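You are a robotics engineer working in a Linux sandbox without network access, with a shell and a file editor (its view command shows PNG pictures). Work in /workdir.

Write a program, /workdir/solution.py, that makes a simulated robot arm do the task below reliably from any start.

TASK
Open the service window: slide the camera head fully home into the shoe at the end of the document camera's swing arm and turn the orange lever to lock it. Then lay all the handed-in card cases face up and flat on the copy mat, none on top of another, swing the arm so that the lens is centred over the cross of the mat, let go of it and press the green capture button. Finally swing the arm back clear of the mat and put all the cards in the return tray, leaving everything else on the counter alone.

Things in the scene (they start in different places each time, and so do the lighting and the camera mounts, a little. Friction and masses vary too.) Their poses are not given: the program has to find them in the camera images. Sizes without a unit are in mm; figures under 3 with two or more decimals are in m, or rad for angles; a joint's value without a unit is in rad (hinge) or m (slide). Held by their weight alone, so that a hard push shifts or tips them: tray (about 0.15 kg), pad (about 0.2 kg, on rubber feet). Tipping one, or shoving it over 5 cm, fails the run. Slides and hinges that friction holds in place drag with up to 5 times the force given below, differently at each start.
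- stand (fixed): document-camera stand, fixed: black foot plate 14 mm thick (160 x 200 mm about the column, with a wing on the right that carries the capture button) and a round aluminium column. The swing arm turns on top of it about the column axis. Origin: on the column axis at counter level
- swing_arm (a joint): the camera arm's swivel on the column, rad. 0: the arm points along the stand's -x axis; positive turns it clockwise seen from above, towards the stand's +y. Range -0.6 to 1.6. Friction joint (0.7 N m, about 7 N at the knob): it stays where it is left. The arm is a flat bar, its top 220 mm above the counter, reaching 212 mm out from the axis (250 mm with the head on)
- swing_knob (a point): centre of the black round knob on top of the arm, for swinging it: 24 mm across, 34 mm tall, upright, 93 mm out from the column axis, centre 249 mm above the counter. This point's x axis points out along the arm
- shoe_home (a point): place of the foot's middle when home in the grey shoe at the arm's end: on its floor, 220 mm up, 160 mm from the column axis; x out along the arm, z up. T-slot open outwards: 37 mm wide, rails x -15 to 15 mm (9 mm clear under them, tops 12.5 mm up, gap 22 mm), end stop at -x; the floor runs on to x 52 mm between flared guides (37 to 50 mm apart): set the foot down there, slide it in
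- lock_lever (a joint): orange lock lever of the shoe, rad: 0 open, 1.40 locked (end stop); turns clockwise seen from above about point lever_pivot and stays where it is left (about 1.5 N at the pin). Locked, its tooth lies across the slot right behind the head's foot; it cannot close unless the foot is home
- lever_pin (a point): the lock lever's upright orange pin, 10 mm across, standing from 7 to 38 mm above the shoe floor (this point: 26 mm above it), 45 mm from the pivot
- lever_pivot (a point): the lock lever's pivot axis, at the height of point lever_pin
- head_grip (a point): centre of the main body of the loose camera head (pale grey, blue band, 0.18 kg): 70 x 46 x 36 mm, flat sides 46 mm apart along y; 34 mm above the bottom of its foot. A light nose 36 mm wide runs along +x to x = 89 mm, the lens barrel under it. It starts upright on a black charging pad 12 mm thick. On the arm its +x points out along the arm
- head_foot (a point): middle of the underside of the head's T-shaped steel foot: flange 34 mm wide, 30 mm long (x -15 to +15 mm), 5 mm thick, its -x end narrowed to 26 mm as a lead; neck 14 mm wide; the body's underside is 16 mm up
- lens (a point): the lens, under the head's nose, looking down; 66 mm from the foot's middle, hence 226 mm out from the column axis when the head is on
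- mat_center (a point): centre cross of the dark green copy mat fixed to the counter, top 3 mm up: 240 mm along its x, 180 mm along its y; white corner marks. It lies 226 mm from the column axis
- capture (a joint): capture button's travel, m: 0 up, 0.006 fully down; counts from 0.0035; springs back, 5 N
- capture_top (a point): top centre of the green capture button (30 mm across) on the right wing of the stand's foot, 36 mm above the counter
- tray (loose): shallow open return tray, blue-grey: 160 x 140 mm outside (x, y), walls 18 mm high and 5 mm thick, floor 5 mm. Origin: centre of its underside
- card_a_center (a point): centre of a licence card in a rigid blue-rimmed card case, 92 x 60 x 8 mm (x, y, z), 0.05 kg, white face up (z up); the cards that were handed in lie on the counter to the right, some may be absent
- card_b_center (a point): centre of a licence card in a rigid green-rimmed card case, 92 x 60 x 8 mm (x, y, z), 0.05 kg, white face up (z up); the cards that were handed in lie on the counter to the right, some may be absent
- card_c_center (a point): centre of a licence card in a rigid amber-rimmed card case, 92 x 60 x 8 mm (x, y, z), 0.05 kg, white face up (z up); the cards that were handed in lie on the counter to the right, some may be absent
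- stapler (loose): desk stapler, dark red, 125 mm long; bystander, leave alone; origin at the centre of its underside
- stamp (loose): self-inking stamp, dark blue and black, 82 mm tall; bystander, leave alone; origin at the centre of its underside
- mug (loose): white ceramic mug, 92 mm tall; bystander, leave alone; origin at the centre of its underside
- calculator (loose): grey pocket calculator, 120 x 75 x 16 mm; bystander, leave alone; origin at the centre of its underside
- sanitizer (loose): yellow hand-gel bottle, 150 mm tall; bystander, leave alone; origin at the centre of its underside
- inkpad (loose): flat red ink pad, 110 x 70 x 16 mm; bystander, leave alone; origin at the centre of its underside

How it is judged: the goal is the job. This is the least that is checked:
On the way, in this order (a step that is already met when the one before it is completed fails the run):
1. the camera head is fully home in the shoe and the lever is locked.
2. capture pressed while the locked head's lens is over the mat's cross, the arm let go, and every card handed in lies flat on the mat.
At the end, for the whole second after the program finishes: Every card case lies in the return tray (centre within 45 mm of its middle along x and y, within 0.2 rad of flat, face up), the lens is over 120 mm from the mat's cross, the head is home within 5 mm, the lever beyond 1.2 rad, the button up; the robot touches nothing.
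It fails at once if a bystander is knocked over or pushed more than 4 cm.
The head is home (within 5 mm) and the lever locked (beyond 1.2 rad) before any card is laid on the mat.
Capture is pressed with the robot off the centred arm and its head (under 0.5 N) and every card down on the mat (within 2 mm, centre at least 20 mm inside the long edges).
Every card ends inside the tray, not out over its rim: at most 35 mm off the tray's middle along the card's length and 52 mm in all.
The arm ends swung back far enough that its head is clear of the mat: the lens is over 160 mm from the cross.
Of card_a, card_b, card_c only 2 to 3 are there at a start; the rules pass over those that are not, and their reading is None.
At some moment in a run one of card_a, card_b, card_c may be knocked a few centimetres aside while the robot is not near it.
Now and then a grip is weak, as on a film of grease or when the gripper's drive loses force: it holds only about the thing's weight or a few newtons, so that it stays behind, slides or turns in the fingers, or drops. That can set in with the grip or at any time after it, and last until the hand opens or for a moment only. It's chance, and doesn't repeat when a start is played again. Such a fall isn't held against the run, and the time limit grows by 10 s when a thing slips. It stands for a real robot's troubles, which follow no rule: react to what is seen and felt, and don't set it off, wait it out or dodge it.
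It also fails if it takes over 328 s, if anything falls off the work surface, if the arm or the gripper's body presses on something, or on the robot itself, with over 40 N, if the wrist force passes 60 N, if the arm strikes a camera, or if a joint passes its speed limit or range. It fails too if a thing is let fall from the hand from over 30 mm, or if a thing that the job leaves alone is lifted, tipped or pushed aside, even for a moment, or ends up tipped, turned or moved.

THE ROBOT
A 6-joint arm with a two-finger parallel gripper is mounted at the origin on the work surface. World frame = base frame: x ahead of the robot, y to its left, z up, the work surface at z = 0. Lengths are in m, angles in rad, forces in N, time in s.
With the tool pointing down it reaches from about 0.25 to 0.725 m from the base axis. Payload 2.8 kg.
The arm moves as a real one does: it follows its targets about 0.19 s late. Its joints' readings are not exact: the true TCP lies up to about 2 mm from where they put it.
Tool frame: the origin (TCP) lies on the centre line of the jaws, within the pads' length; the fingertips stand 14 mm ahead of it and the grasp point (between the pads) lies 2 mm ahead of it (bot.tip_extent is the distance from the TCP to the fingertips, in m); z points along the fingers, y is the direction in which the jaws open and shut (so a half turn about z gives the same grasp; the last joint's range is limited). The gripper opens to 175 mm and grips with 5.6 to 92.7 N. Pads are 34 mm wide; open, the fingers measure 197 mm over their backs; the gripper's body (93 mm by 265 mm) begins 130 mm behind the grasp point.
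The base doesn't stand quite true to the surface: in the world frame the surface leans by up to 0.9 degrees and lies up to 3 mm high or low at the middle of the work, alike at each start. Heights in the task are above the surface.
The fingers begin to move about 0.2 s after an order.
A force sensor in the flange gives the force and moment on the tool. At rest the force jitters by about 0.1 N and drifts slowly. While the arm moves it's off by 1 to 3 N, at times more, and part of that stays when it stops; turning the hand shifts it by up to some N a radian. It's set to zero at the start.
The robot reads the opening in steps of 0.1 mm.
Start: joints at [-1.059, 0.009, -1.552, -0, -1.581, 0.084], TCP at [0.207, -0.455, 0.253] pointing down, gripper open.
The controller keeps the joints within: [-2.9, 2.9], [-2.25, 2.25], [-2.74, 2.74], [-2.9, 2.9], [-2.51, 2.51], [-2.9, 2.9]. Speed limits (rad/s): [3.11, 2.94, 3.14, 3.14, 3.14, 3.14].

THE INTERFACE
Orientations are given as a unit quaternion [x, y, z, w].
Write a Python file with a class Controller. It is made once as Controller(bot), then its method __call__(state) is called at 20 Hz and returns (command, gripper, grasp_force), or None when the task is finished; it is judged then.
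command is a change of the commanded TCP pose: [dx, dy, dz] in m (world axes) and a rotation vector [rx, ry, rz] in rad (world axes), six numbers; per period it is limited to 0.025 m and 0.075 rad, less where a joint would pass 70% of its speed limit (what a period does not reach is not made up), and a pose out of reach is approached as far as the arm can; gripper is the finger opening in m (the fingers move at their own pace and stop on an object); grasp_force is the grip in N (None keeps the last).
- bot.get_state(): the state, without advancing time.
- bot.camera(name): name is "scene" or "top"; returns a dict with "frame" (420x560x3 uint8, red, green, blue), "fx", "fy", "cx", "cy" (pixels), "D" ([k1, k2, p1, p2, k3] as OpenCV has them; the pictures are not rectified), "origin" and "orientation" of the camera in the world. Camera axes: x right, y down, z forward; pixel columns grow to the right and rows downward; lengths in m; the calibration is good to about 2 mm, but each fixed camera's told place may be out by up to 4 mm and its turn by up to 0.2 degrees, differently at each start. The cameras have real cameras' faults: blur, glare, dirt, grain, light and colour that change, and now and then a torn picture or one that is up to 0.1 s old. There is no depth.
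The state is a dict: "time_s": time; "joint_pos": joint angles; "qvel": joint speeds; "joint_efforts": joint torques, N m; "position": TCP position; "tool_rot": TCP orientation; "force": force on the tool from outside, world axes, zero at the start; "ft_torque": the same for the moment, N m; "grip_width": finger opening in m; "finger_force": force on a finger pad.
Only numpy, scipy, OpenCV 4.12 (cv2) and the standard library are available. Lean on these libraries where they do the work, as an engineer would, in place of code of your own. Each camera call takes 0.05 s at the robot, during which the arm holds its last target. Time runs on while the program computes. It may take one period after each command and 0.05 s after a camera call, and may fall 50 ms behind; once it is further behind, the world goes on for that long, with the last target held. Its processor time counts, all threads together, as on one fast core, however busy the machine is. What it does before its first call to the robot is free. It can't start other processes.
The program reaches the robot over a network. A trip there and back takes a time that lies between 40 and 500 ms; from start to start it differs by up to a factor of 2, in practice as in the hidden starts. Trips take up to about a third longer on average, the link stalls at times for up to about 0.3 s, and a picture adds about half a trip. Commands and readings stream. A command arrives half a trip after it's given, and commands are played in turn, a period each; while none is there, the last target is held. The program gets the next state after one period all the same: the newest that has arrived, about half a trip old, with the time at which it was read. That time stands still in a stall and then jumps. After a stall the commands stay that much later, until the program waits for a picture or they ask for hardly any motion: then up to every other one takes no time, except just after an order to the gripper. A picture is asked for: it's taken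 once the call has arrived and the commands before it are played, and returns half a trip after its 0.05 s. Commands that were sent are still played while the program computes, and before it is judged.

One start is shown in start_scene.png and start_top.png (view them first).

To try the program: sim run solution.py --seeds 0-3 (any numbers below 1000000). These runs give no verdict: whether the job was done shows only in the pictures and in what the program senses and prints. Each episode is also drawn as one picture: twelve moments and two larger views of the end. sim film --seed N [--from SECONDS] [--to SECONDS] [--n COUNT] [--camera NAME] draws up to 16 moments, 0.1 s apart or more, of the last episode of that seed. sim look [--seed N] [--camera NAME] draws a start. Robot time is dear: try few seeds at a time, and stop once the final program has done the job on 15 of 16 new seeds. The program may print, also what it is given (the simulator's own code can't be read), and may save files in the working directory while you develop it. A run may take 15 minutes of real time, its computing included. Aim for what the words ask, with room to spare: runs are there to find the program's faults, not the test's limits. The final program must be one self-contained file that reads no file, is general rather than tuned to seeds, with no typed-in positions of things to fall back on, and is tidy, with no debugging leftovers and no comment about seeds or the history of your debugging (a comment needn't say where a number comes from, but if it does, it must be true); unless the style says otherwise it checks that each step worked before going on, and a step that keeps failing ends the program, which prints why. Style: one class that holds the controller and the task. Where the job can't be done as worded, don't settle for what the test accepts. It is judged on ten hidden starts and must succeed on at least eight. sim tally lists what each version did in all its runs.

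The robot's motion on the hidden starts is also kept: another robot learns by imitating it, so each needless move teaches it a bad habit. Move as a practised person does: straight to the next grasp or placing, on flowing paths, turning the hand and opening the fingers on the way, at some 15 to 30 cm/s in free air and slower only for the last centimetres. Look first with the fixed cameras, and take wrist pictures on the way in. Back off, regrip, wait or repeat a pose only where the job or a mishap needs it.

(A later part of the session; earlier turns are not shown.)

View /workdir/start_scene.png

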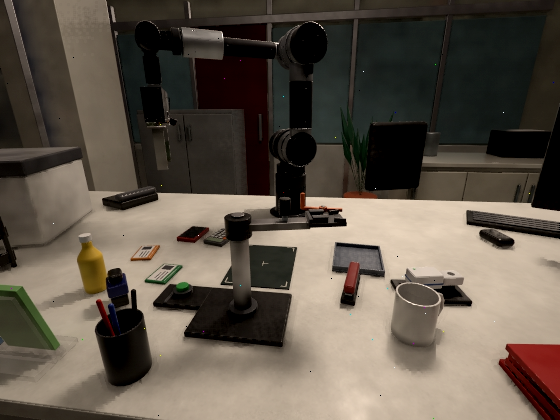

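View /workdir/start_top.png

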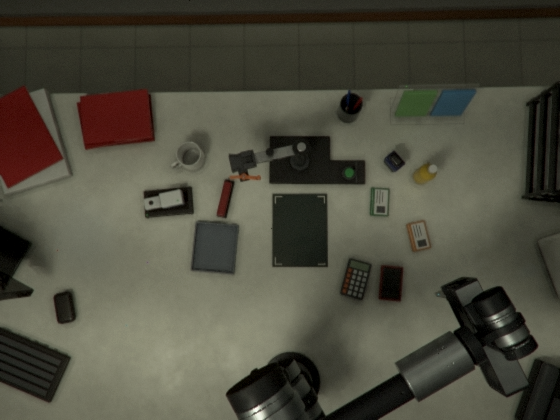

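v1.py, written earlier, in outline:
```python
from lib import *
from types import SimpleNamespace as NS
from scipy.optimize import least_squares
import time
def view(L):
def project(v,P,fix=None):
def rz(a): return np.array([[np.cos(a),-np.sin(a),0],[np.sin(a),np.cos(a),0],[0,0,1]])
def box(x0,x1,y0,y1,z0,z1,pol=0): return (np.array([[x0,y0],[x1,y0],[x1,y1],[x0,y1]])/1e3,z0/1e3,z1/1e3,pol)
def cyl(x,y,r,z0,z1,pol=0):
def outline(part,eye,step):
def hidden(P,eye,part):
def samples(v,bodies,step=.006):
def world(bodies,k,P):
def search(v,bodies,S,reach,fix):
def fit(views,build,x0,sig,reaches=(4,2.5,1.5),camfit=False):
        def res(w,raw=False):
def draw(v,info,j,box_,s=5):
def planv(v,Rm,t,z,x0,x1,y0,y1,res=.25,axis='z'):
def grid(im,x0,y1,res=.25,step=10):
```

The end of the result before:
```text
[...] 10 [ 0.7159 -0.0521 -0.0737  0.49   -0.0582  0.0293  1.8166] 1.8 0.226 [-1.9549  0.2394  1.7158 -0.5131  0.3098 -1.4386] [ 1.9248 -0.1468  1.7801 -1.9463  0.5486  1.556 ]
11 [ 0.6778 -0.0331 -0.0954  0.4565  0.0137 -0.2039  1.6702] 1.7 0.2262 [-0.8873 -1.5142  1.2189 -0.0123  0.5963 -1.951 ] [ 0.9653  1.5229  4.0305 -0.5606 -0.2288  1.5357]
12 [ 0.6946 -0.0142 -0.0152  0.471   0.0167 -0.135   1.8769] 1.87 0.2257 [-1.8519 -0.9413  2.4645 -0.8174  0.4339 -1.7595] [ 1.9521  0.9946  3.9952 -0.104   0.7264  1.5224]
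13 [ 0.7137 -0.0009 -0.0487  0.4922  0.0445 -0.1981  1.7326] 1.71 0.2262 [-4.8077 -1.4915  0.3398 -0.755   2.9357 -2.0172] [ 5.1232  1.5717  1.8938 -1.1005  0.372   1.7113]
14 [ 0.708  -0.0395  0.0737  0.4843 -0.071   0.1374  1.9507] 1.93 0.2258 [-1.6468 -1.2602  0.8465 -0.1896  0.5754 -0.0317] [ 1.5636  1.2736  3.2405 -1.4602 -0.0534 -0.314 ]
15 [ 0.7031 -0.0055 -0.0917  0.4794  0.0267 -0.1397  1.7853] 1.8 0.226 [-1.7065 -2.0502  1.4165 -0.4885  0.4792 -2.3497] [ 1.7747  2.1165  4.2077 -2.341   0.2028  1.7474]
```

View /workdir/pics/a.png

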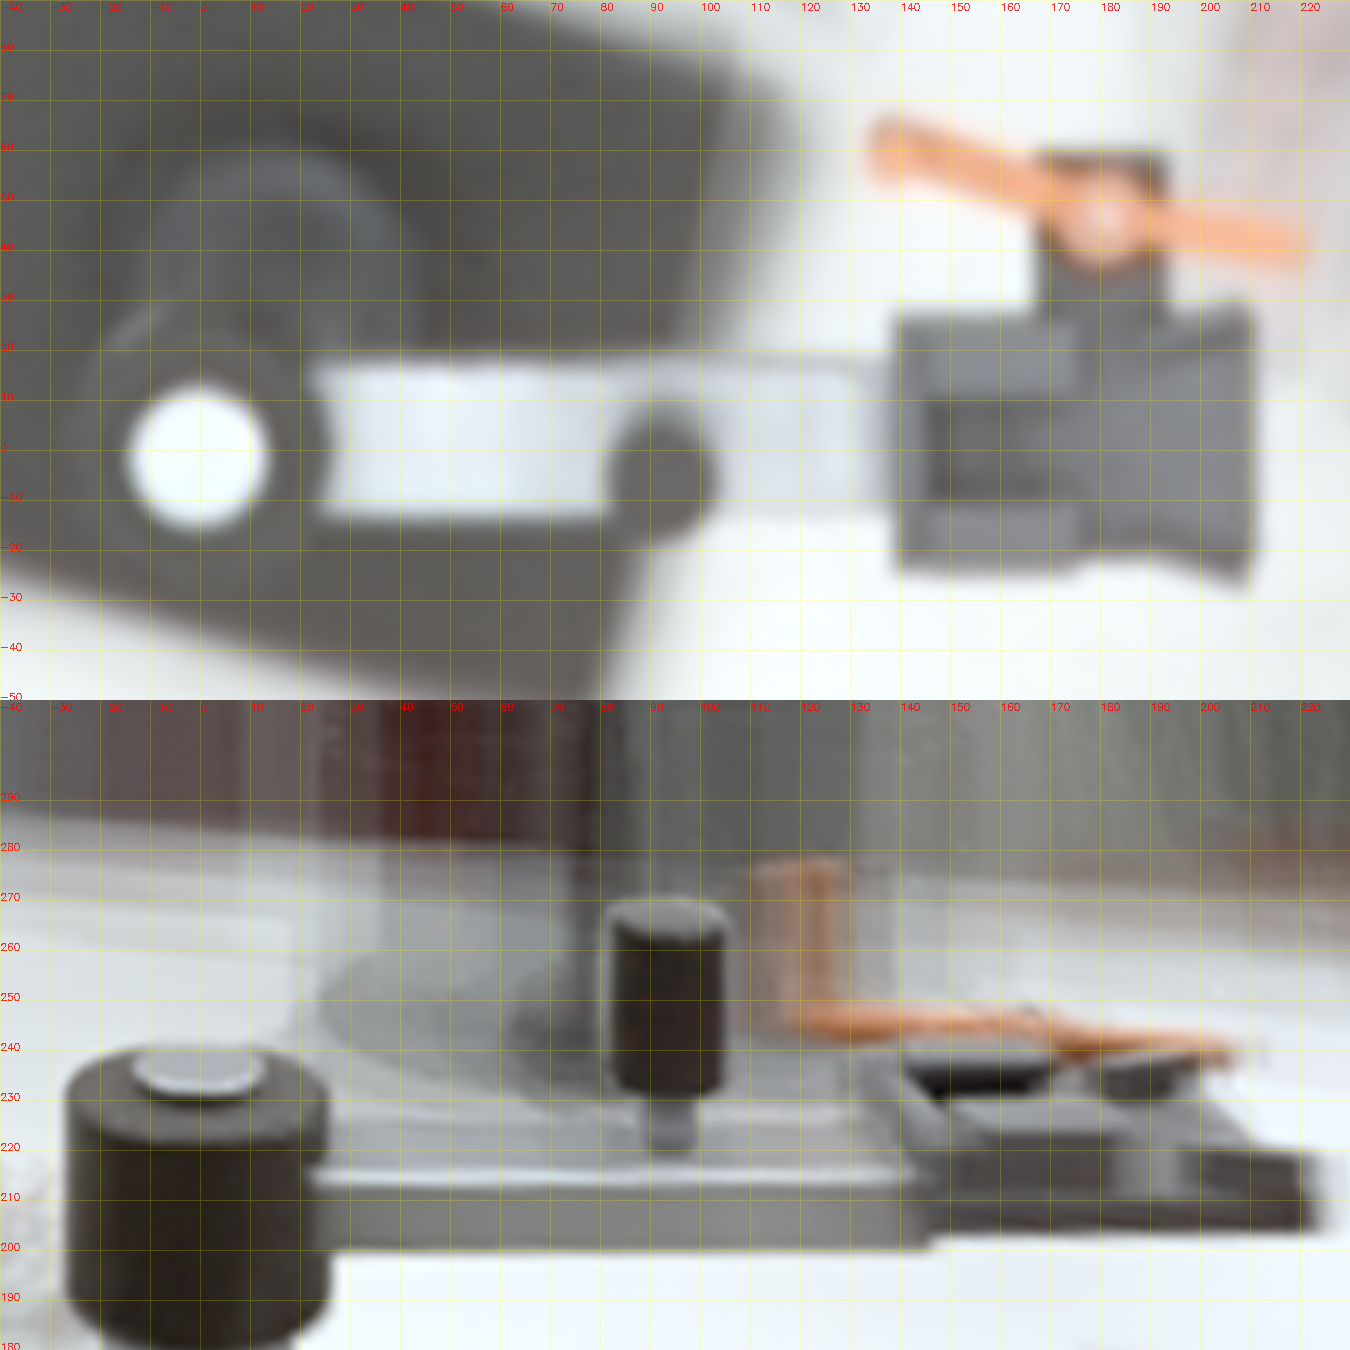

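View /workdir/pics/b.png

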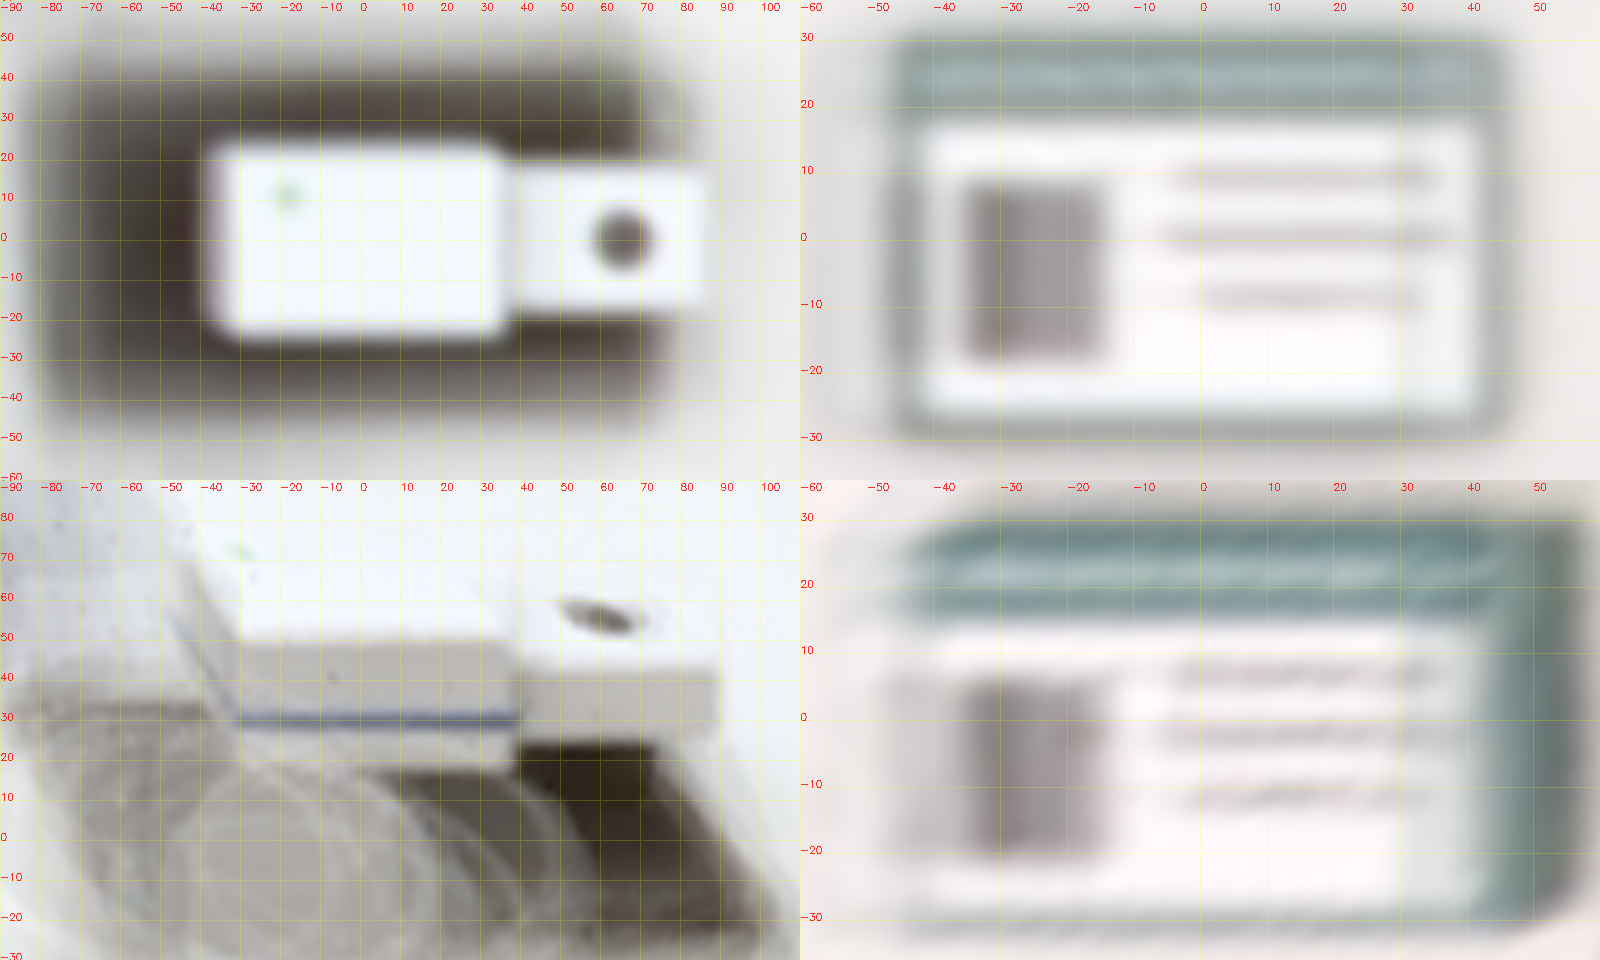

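```bash
cd /workdir; cat > v3.py <<'E'
from v1 import *
log,pics=pickle.load(open('data/probe3.pkl','rb'))
F=pickle.load(open('data/fit2.pkl','rb'))
ims=[]
for k,a,d in ((6,np.pi/2,0),(6,np.pi/2,-34),(7,np.pi/2,-17),(1,np.pi/2,-17),(4,np.pi/2,-17)):
    st,sc,tp=pics[k]; v=view(sc); v.fix=F[3][1][1].fix
    p=LEAN.inv().apply(st['position']-Z0)
    ims.append(grid(planv(v,rz(a),p,d,-150 if k==7 else -90,150 if k==7 else 60,-40,320,.4,'y'),-150 if k==7 else -90,320,.4))
cv2.imwrite('pics/a.png',np.hstack(ims)[...,::-1])
E
python3 v3.py
```

View /workdir/pics/a.png

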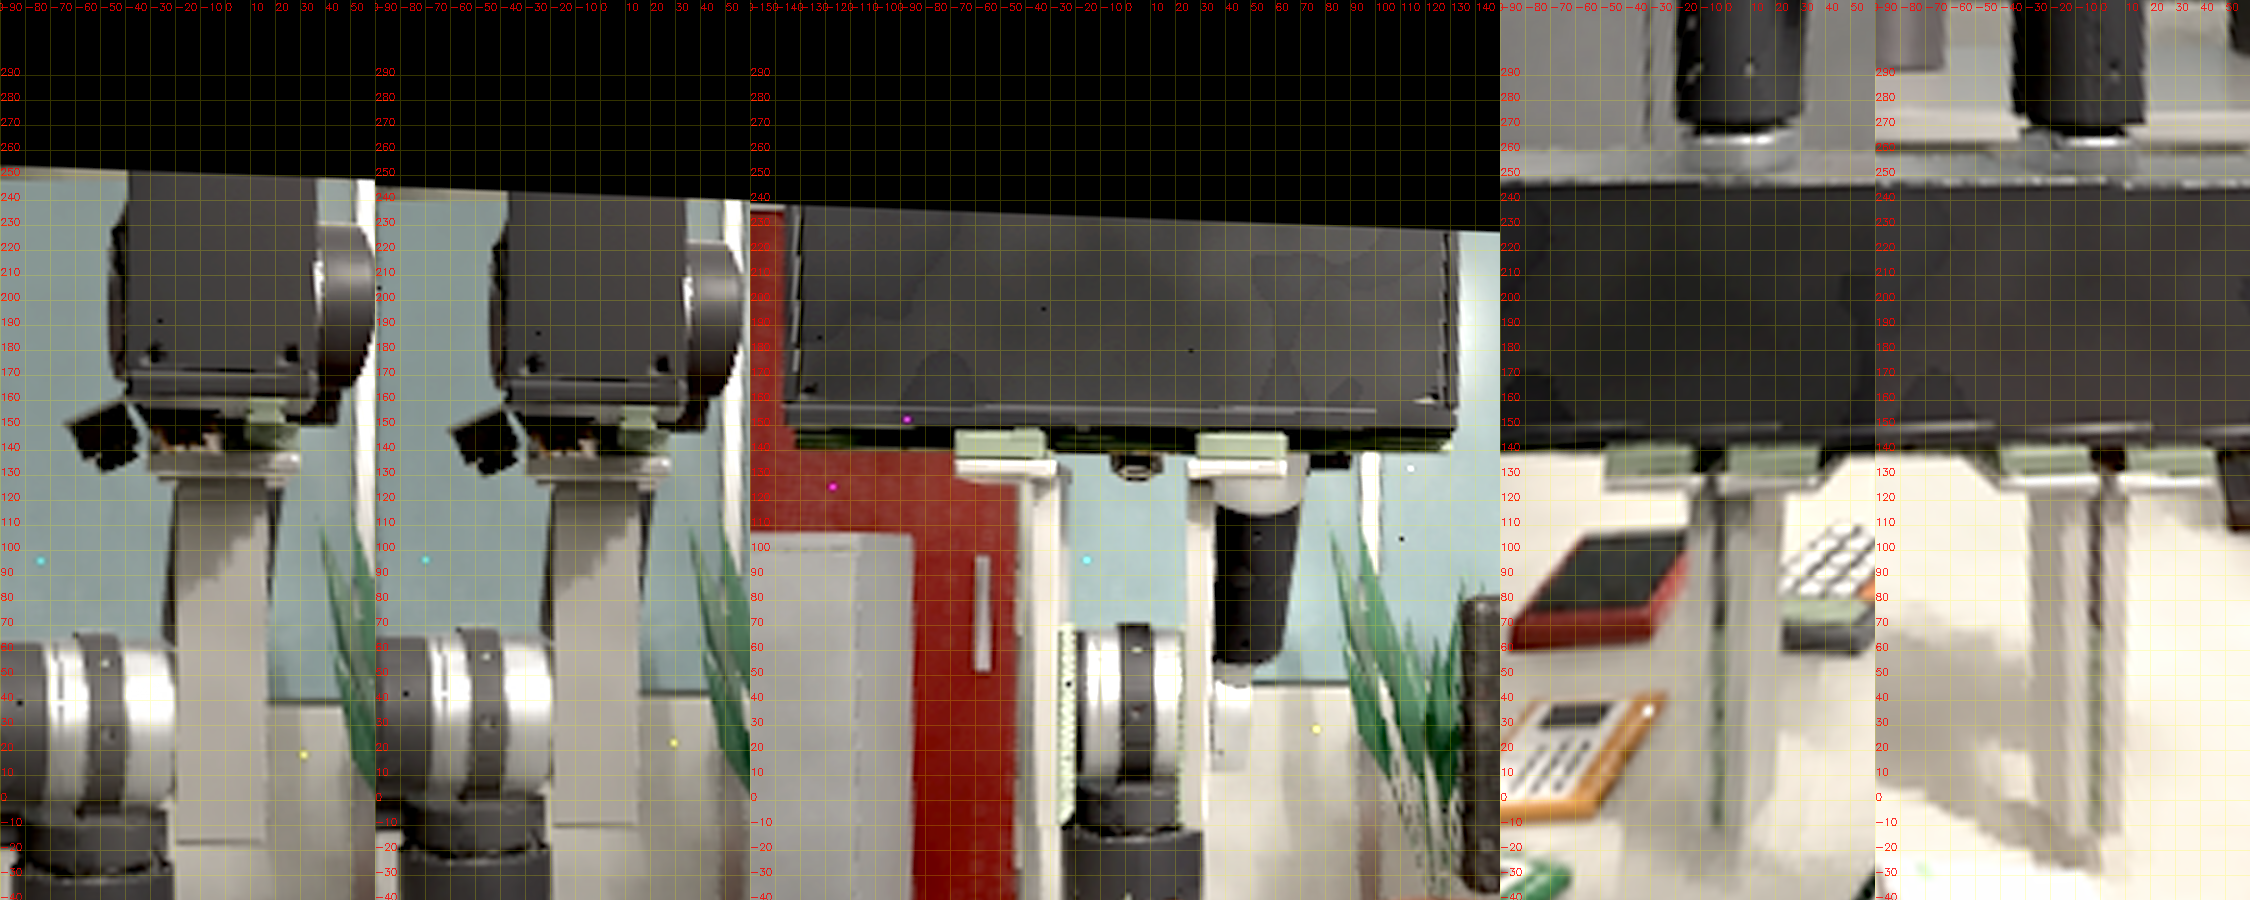

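```bash
cd /workdir; cat > v4.py <<'E'
from v1 import *
import v1
np.set_printoptions(precision=2,suppress=True,linewidth=220)
F=pickle.load(open('data/fit2.pkl','rb'))
STAND=[box(-75,85,-100,100,0,14,-1),box(-75,5,-215,-100,0,14,-1),cyl(0,0,19,14,190,None),cyl(0,0,27,190,232,-1),cyl(-40,-160,15,36,36,1),cyl(0,0,13,236,236,1)]
ARM=[box(27,138,-15,15,206,220,0),box(138,212,-25,25,214,230,-1),cyl(93,0,12,232,266,-1)]
HEAD=[box(-35,35,-23,23,52,52,1),box(35,89,-18,18,44,44,1),cyl(66,0,7,45,45,-1)]
CARD=[box(-41.5,41.5,-25.5,17.5,8,8,1),box(-35,-14,-18,9,8,8,-1)]
MAT=[box(-120,120,-90,90,0,3,-1)]
p0=v1.project
G=np.zeros(8)
def pr(v,P,fix=None):
    u=p0(v,P,fix); j=v.j
    return (u-v.c)*(1+G[j])+v.c
v1.project=pr
rows=[]
for i in range(16):
    x,V,h,k,t=F[i]
    for j,v in enumerate(V): v.fix=np.zeros(6); v.j=j
    def build(x):
        G[:2]=x[13:15]
        L=R.from_rotvec([x[16],x[17],0]).as_matrix(); o=np.array([.5,0,0])
        B=[(STAND,rz(x[2]),np.r_[x[:2],0]),(MAT,rz(x[5]),np.r_[x[3:5],0]),(ARM,rz(x[6]),np.r_[x[:2],0]),(HEAD,rz(x[9]),np.r_[x[7:9],.012]),(CARD,rz(x[12]),np.r_[x[10:12],0])]
        return [(a,L@b,L@(c-o)+o+[0,0,x[15]]) for a,b,c in B]
    x,info=fit(V,build,np.r_[x,h,k,0,0,0,0,0],[.01,.01,.1]*2+[.1]+[.01,.01,.1]*2+[.005,.005,.003,.003,.003],(4,2,1.5,1.5),True)
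    rows.append(np.r_[x[13:]*1e3,V[0].fix*1e3,V[1].fix*1e3,info.bleed]); print(i,rows[-1])
    if i==1: cv2.imwrite('pics/a.png',np.vstack([draw(V[0],info,0,(130,110,480,290)),draw(V[1],info,1,(130,170,480,370))])[...,::-1])
print(np.mean(rows,0),np.std(rows,0),sep='\n')
E
python3 v4.py
```

View /workdir/pics/a.png

```text
0 [-3.97  0.98  0.87  0.55  1.69 -3.23 -1.25  0.24 -0.75  1.71 -1.26  3.75  1.23 -0.75  0.05 -0.8   1.1   0.12  0.24]
1 [-2.43  7.23 -2.84 -0.55 -0.69 -1.29 -2.7   0.25 -2.47  0.33 -0.45  1.75  2.64  1.42  1.16  0.77 -0.32  0.15  0.11]
2 [-2.17 -0.47 -2.74 -0.35  0.37 -4.07  0.71 -0.21  0.42  2.06 -0.13  4.03 -0.89  1.83 -0.09  0.4   0.51  0.18  0.15]
3 [-3.28  1.44 -2.   -2.33  1.   -2.81  1.17  0.03  0.67  0.62 -0.27  2.96 -1.18  1.15  0.38  0.84  0.72  0.07  0.25]
4 [-6.29  5.36 -0.71 -1.35  0.77 -2.9  -1.27  0.62 -1.16  2.41 -0.29  3.29  1.07 -0.2   0.79 -1.28  0.07  0.11  0.07]
5 [-4.91  5.28 -1.21 -1.21  0.1  -1.76 -0.12  0.5  -1.11  1.02  0.85  2.16  0.13  0.21  1.3  -0.2  -0.84  0.15  0.2 ]
6 [-1.93  5.6  -1.66  0.28 -1.47 -2.01 -0.45  0.07  0.02  0.75 -0.67  2.41  0.48  0.91 -0.33  0.73  0.62  0.21  0.12]
7 [-4.25  2.64 -1.01 -1.91  0.9  -3.88  1.3   0.21  0.15  2.15 -1.01  4.59 -1.47  0.38  0.88 -0.42  1.67  0.12  0.07]
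8 [-0.56  7.37 -2.76 -2.37 -1.99 -2.45  1.66 -0.19 -0.34  0.73  0.21  2.76 -1.56  1.81  1.64  1.4   0.38  0.22  0.23]
9 [-2.13 -5.87  0.35  1.07 -0.01 -1.39 -0.14  0.11  0.26  0.52  0.24  0.98 -0.07 -0.31 -0.59  0.16 -0.2   0.19  0.17]
10 [-3.14  4.26 -2.19  0.37 -1.97 -2.47  0.07  0.28 -0.29  1.01 -1.53  2.81 -0.15  1.01  0.19  0.86  1.69  0.18  0.17]
11 [-2.98  6.05 -2.92 -2.71  0.19 -1.47 -1.06  0.26 -0.52  1.06 -1.52  1.75  1.03  1.46  0.5  -0.04  1.28  0.09  0.16]
12 [-1.87  4.51 -3.55 -1.02 -0.33 -2.37 -0.07  0.05 -1.62  1.22 -1.32  2.62  0.36  2.04  1.77  0.51  1.3   0.19  0.3 ]
13 [-3.07 -2.11 -1.62 -1.52 -2.38 -4.59 -1.11  0.07 -1.01  2.63 -1.59  4.98  1.26  0.88  0.78  0.35  1.45  0.11  0.23]
14 [-0.47  7.16 -2.09 -0.67  0.33 -2.5  -0.9  -0.19 -0.39  0.74 -0.83  2.66  0.83  1.42  0.02  0.8   0.66  0.1   0.19]
15 [-2.39  4.64 -2.84  0.01  0.76 -2.61 -1.91 -0.05 -0.61  0.79 -2.69  2.79  1.87  1.72 -0.41  0.79  2.18  0.1   0.24]
[-2.87  3.38 -1.81 -0.86 -0.17 -2.61 -0.38  0.13 -0.55  1.23 -0.77  2.89  0.35  0.94  0.5   0.3   0.77  0.14  0.18]
[1.45 3.61 1.19 1.1  1.17 0.93 1.16 0.23 0.78 0.7  0.86 1.02 1.16 0.82 0.7  0.68 0.8  0.04 0.06]
```

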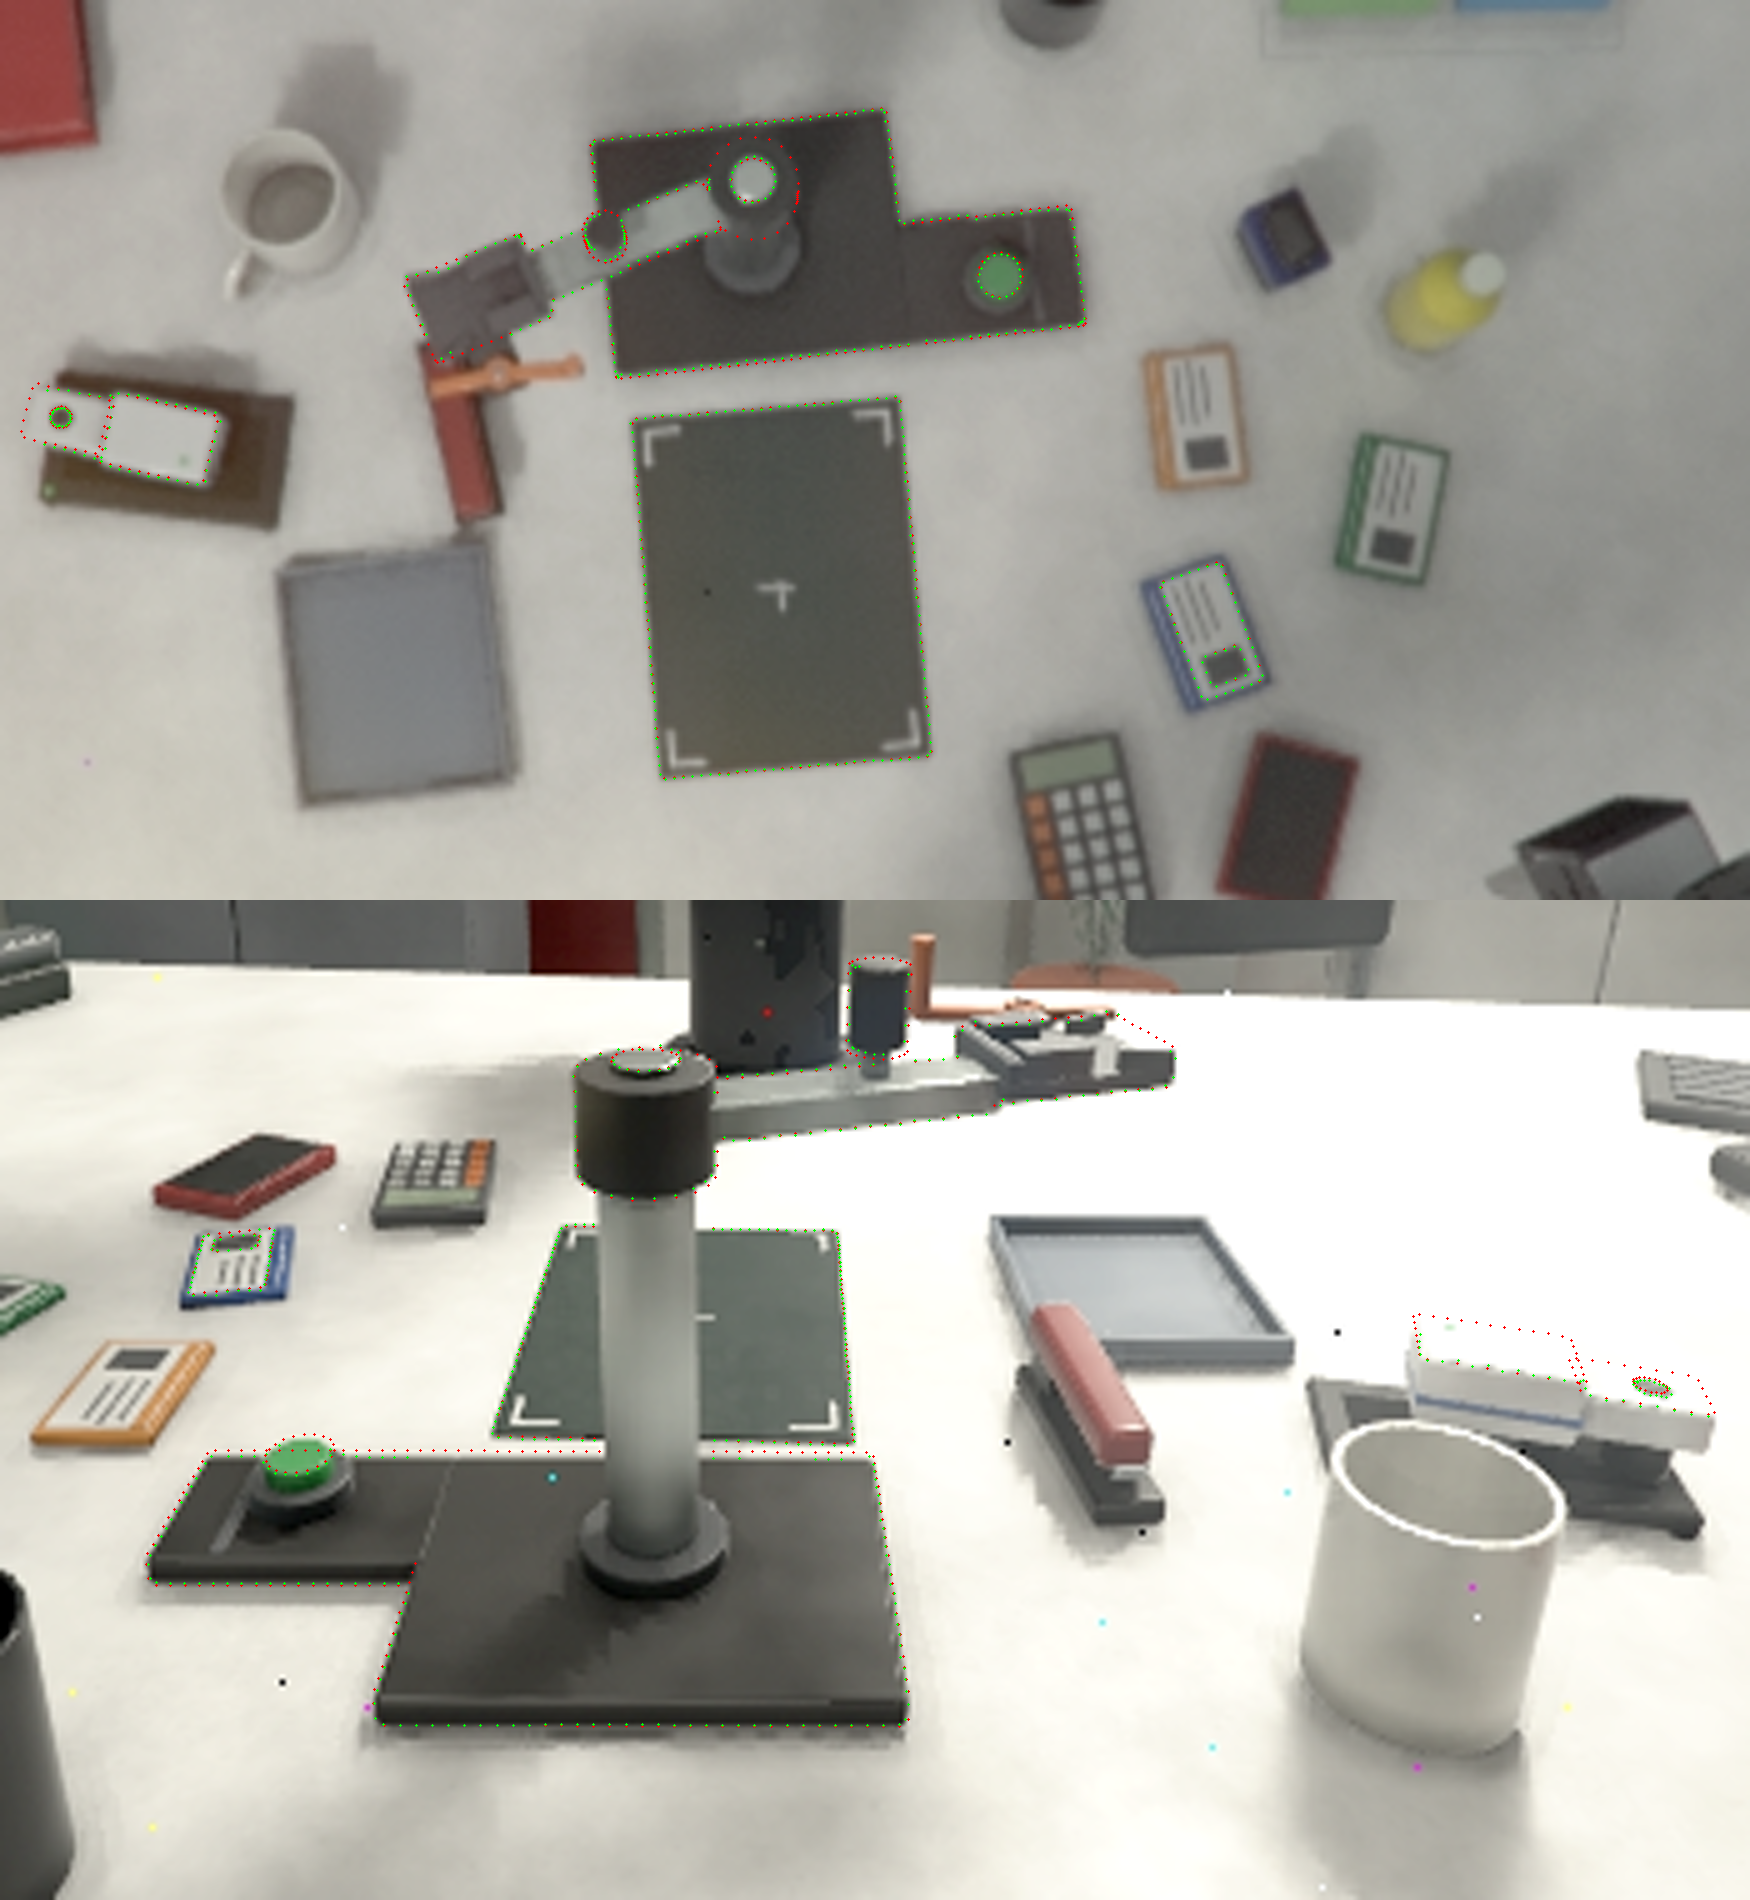

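```bash
cd /workdir; cat > v3.py <<'E'
from v1 import *
log,pics=pickle.load(open('data/probe3.pkl','rb'))
ims=[]
for k in (6,7,2,4):
    st,sc,tp=pics[k]; v=view(tp)
    p=LEAN.inv().apply(st['position']-Z0)
    ims.append(grid(planv(v,rz(0),p,243,-160,160,-160,160,.64),-160,160,.64,20))
i2=[]
for k,d in ((6,-34),(7,-17),(5,-17),(1,-17),(4,-17)):
    st,sc,tp=pics[k]; v=view(sc)
    p=LEAN.inv().apply(st['position']-Z0)
    i2.append(grid(planv(v,rz(np.pi/2),p,d,-60,60,-40,140,.3,'y'),-60,140,.3))
cv2.imwrite('pics/a.png',np.vstack([np.hstack(ims),np.hstack(i2)])[...,::-1])
E
python3 v3.py
```

View /workdir/pics/a.png

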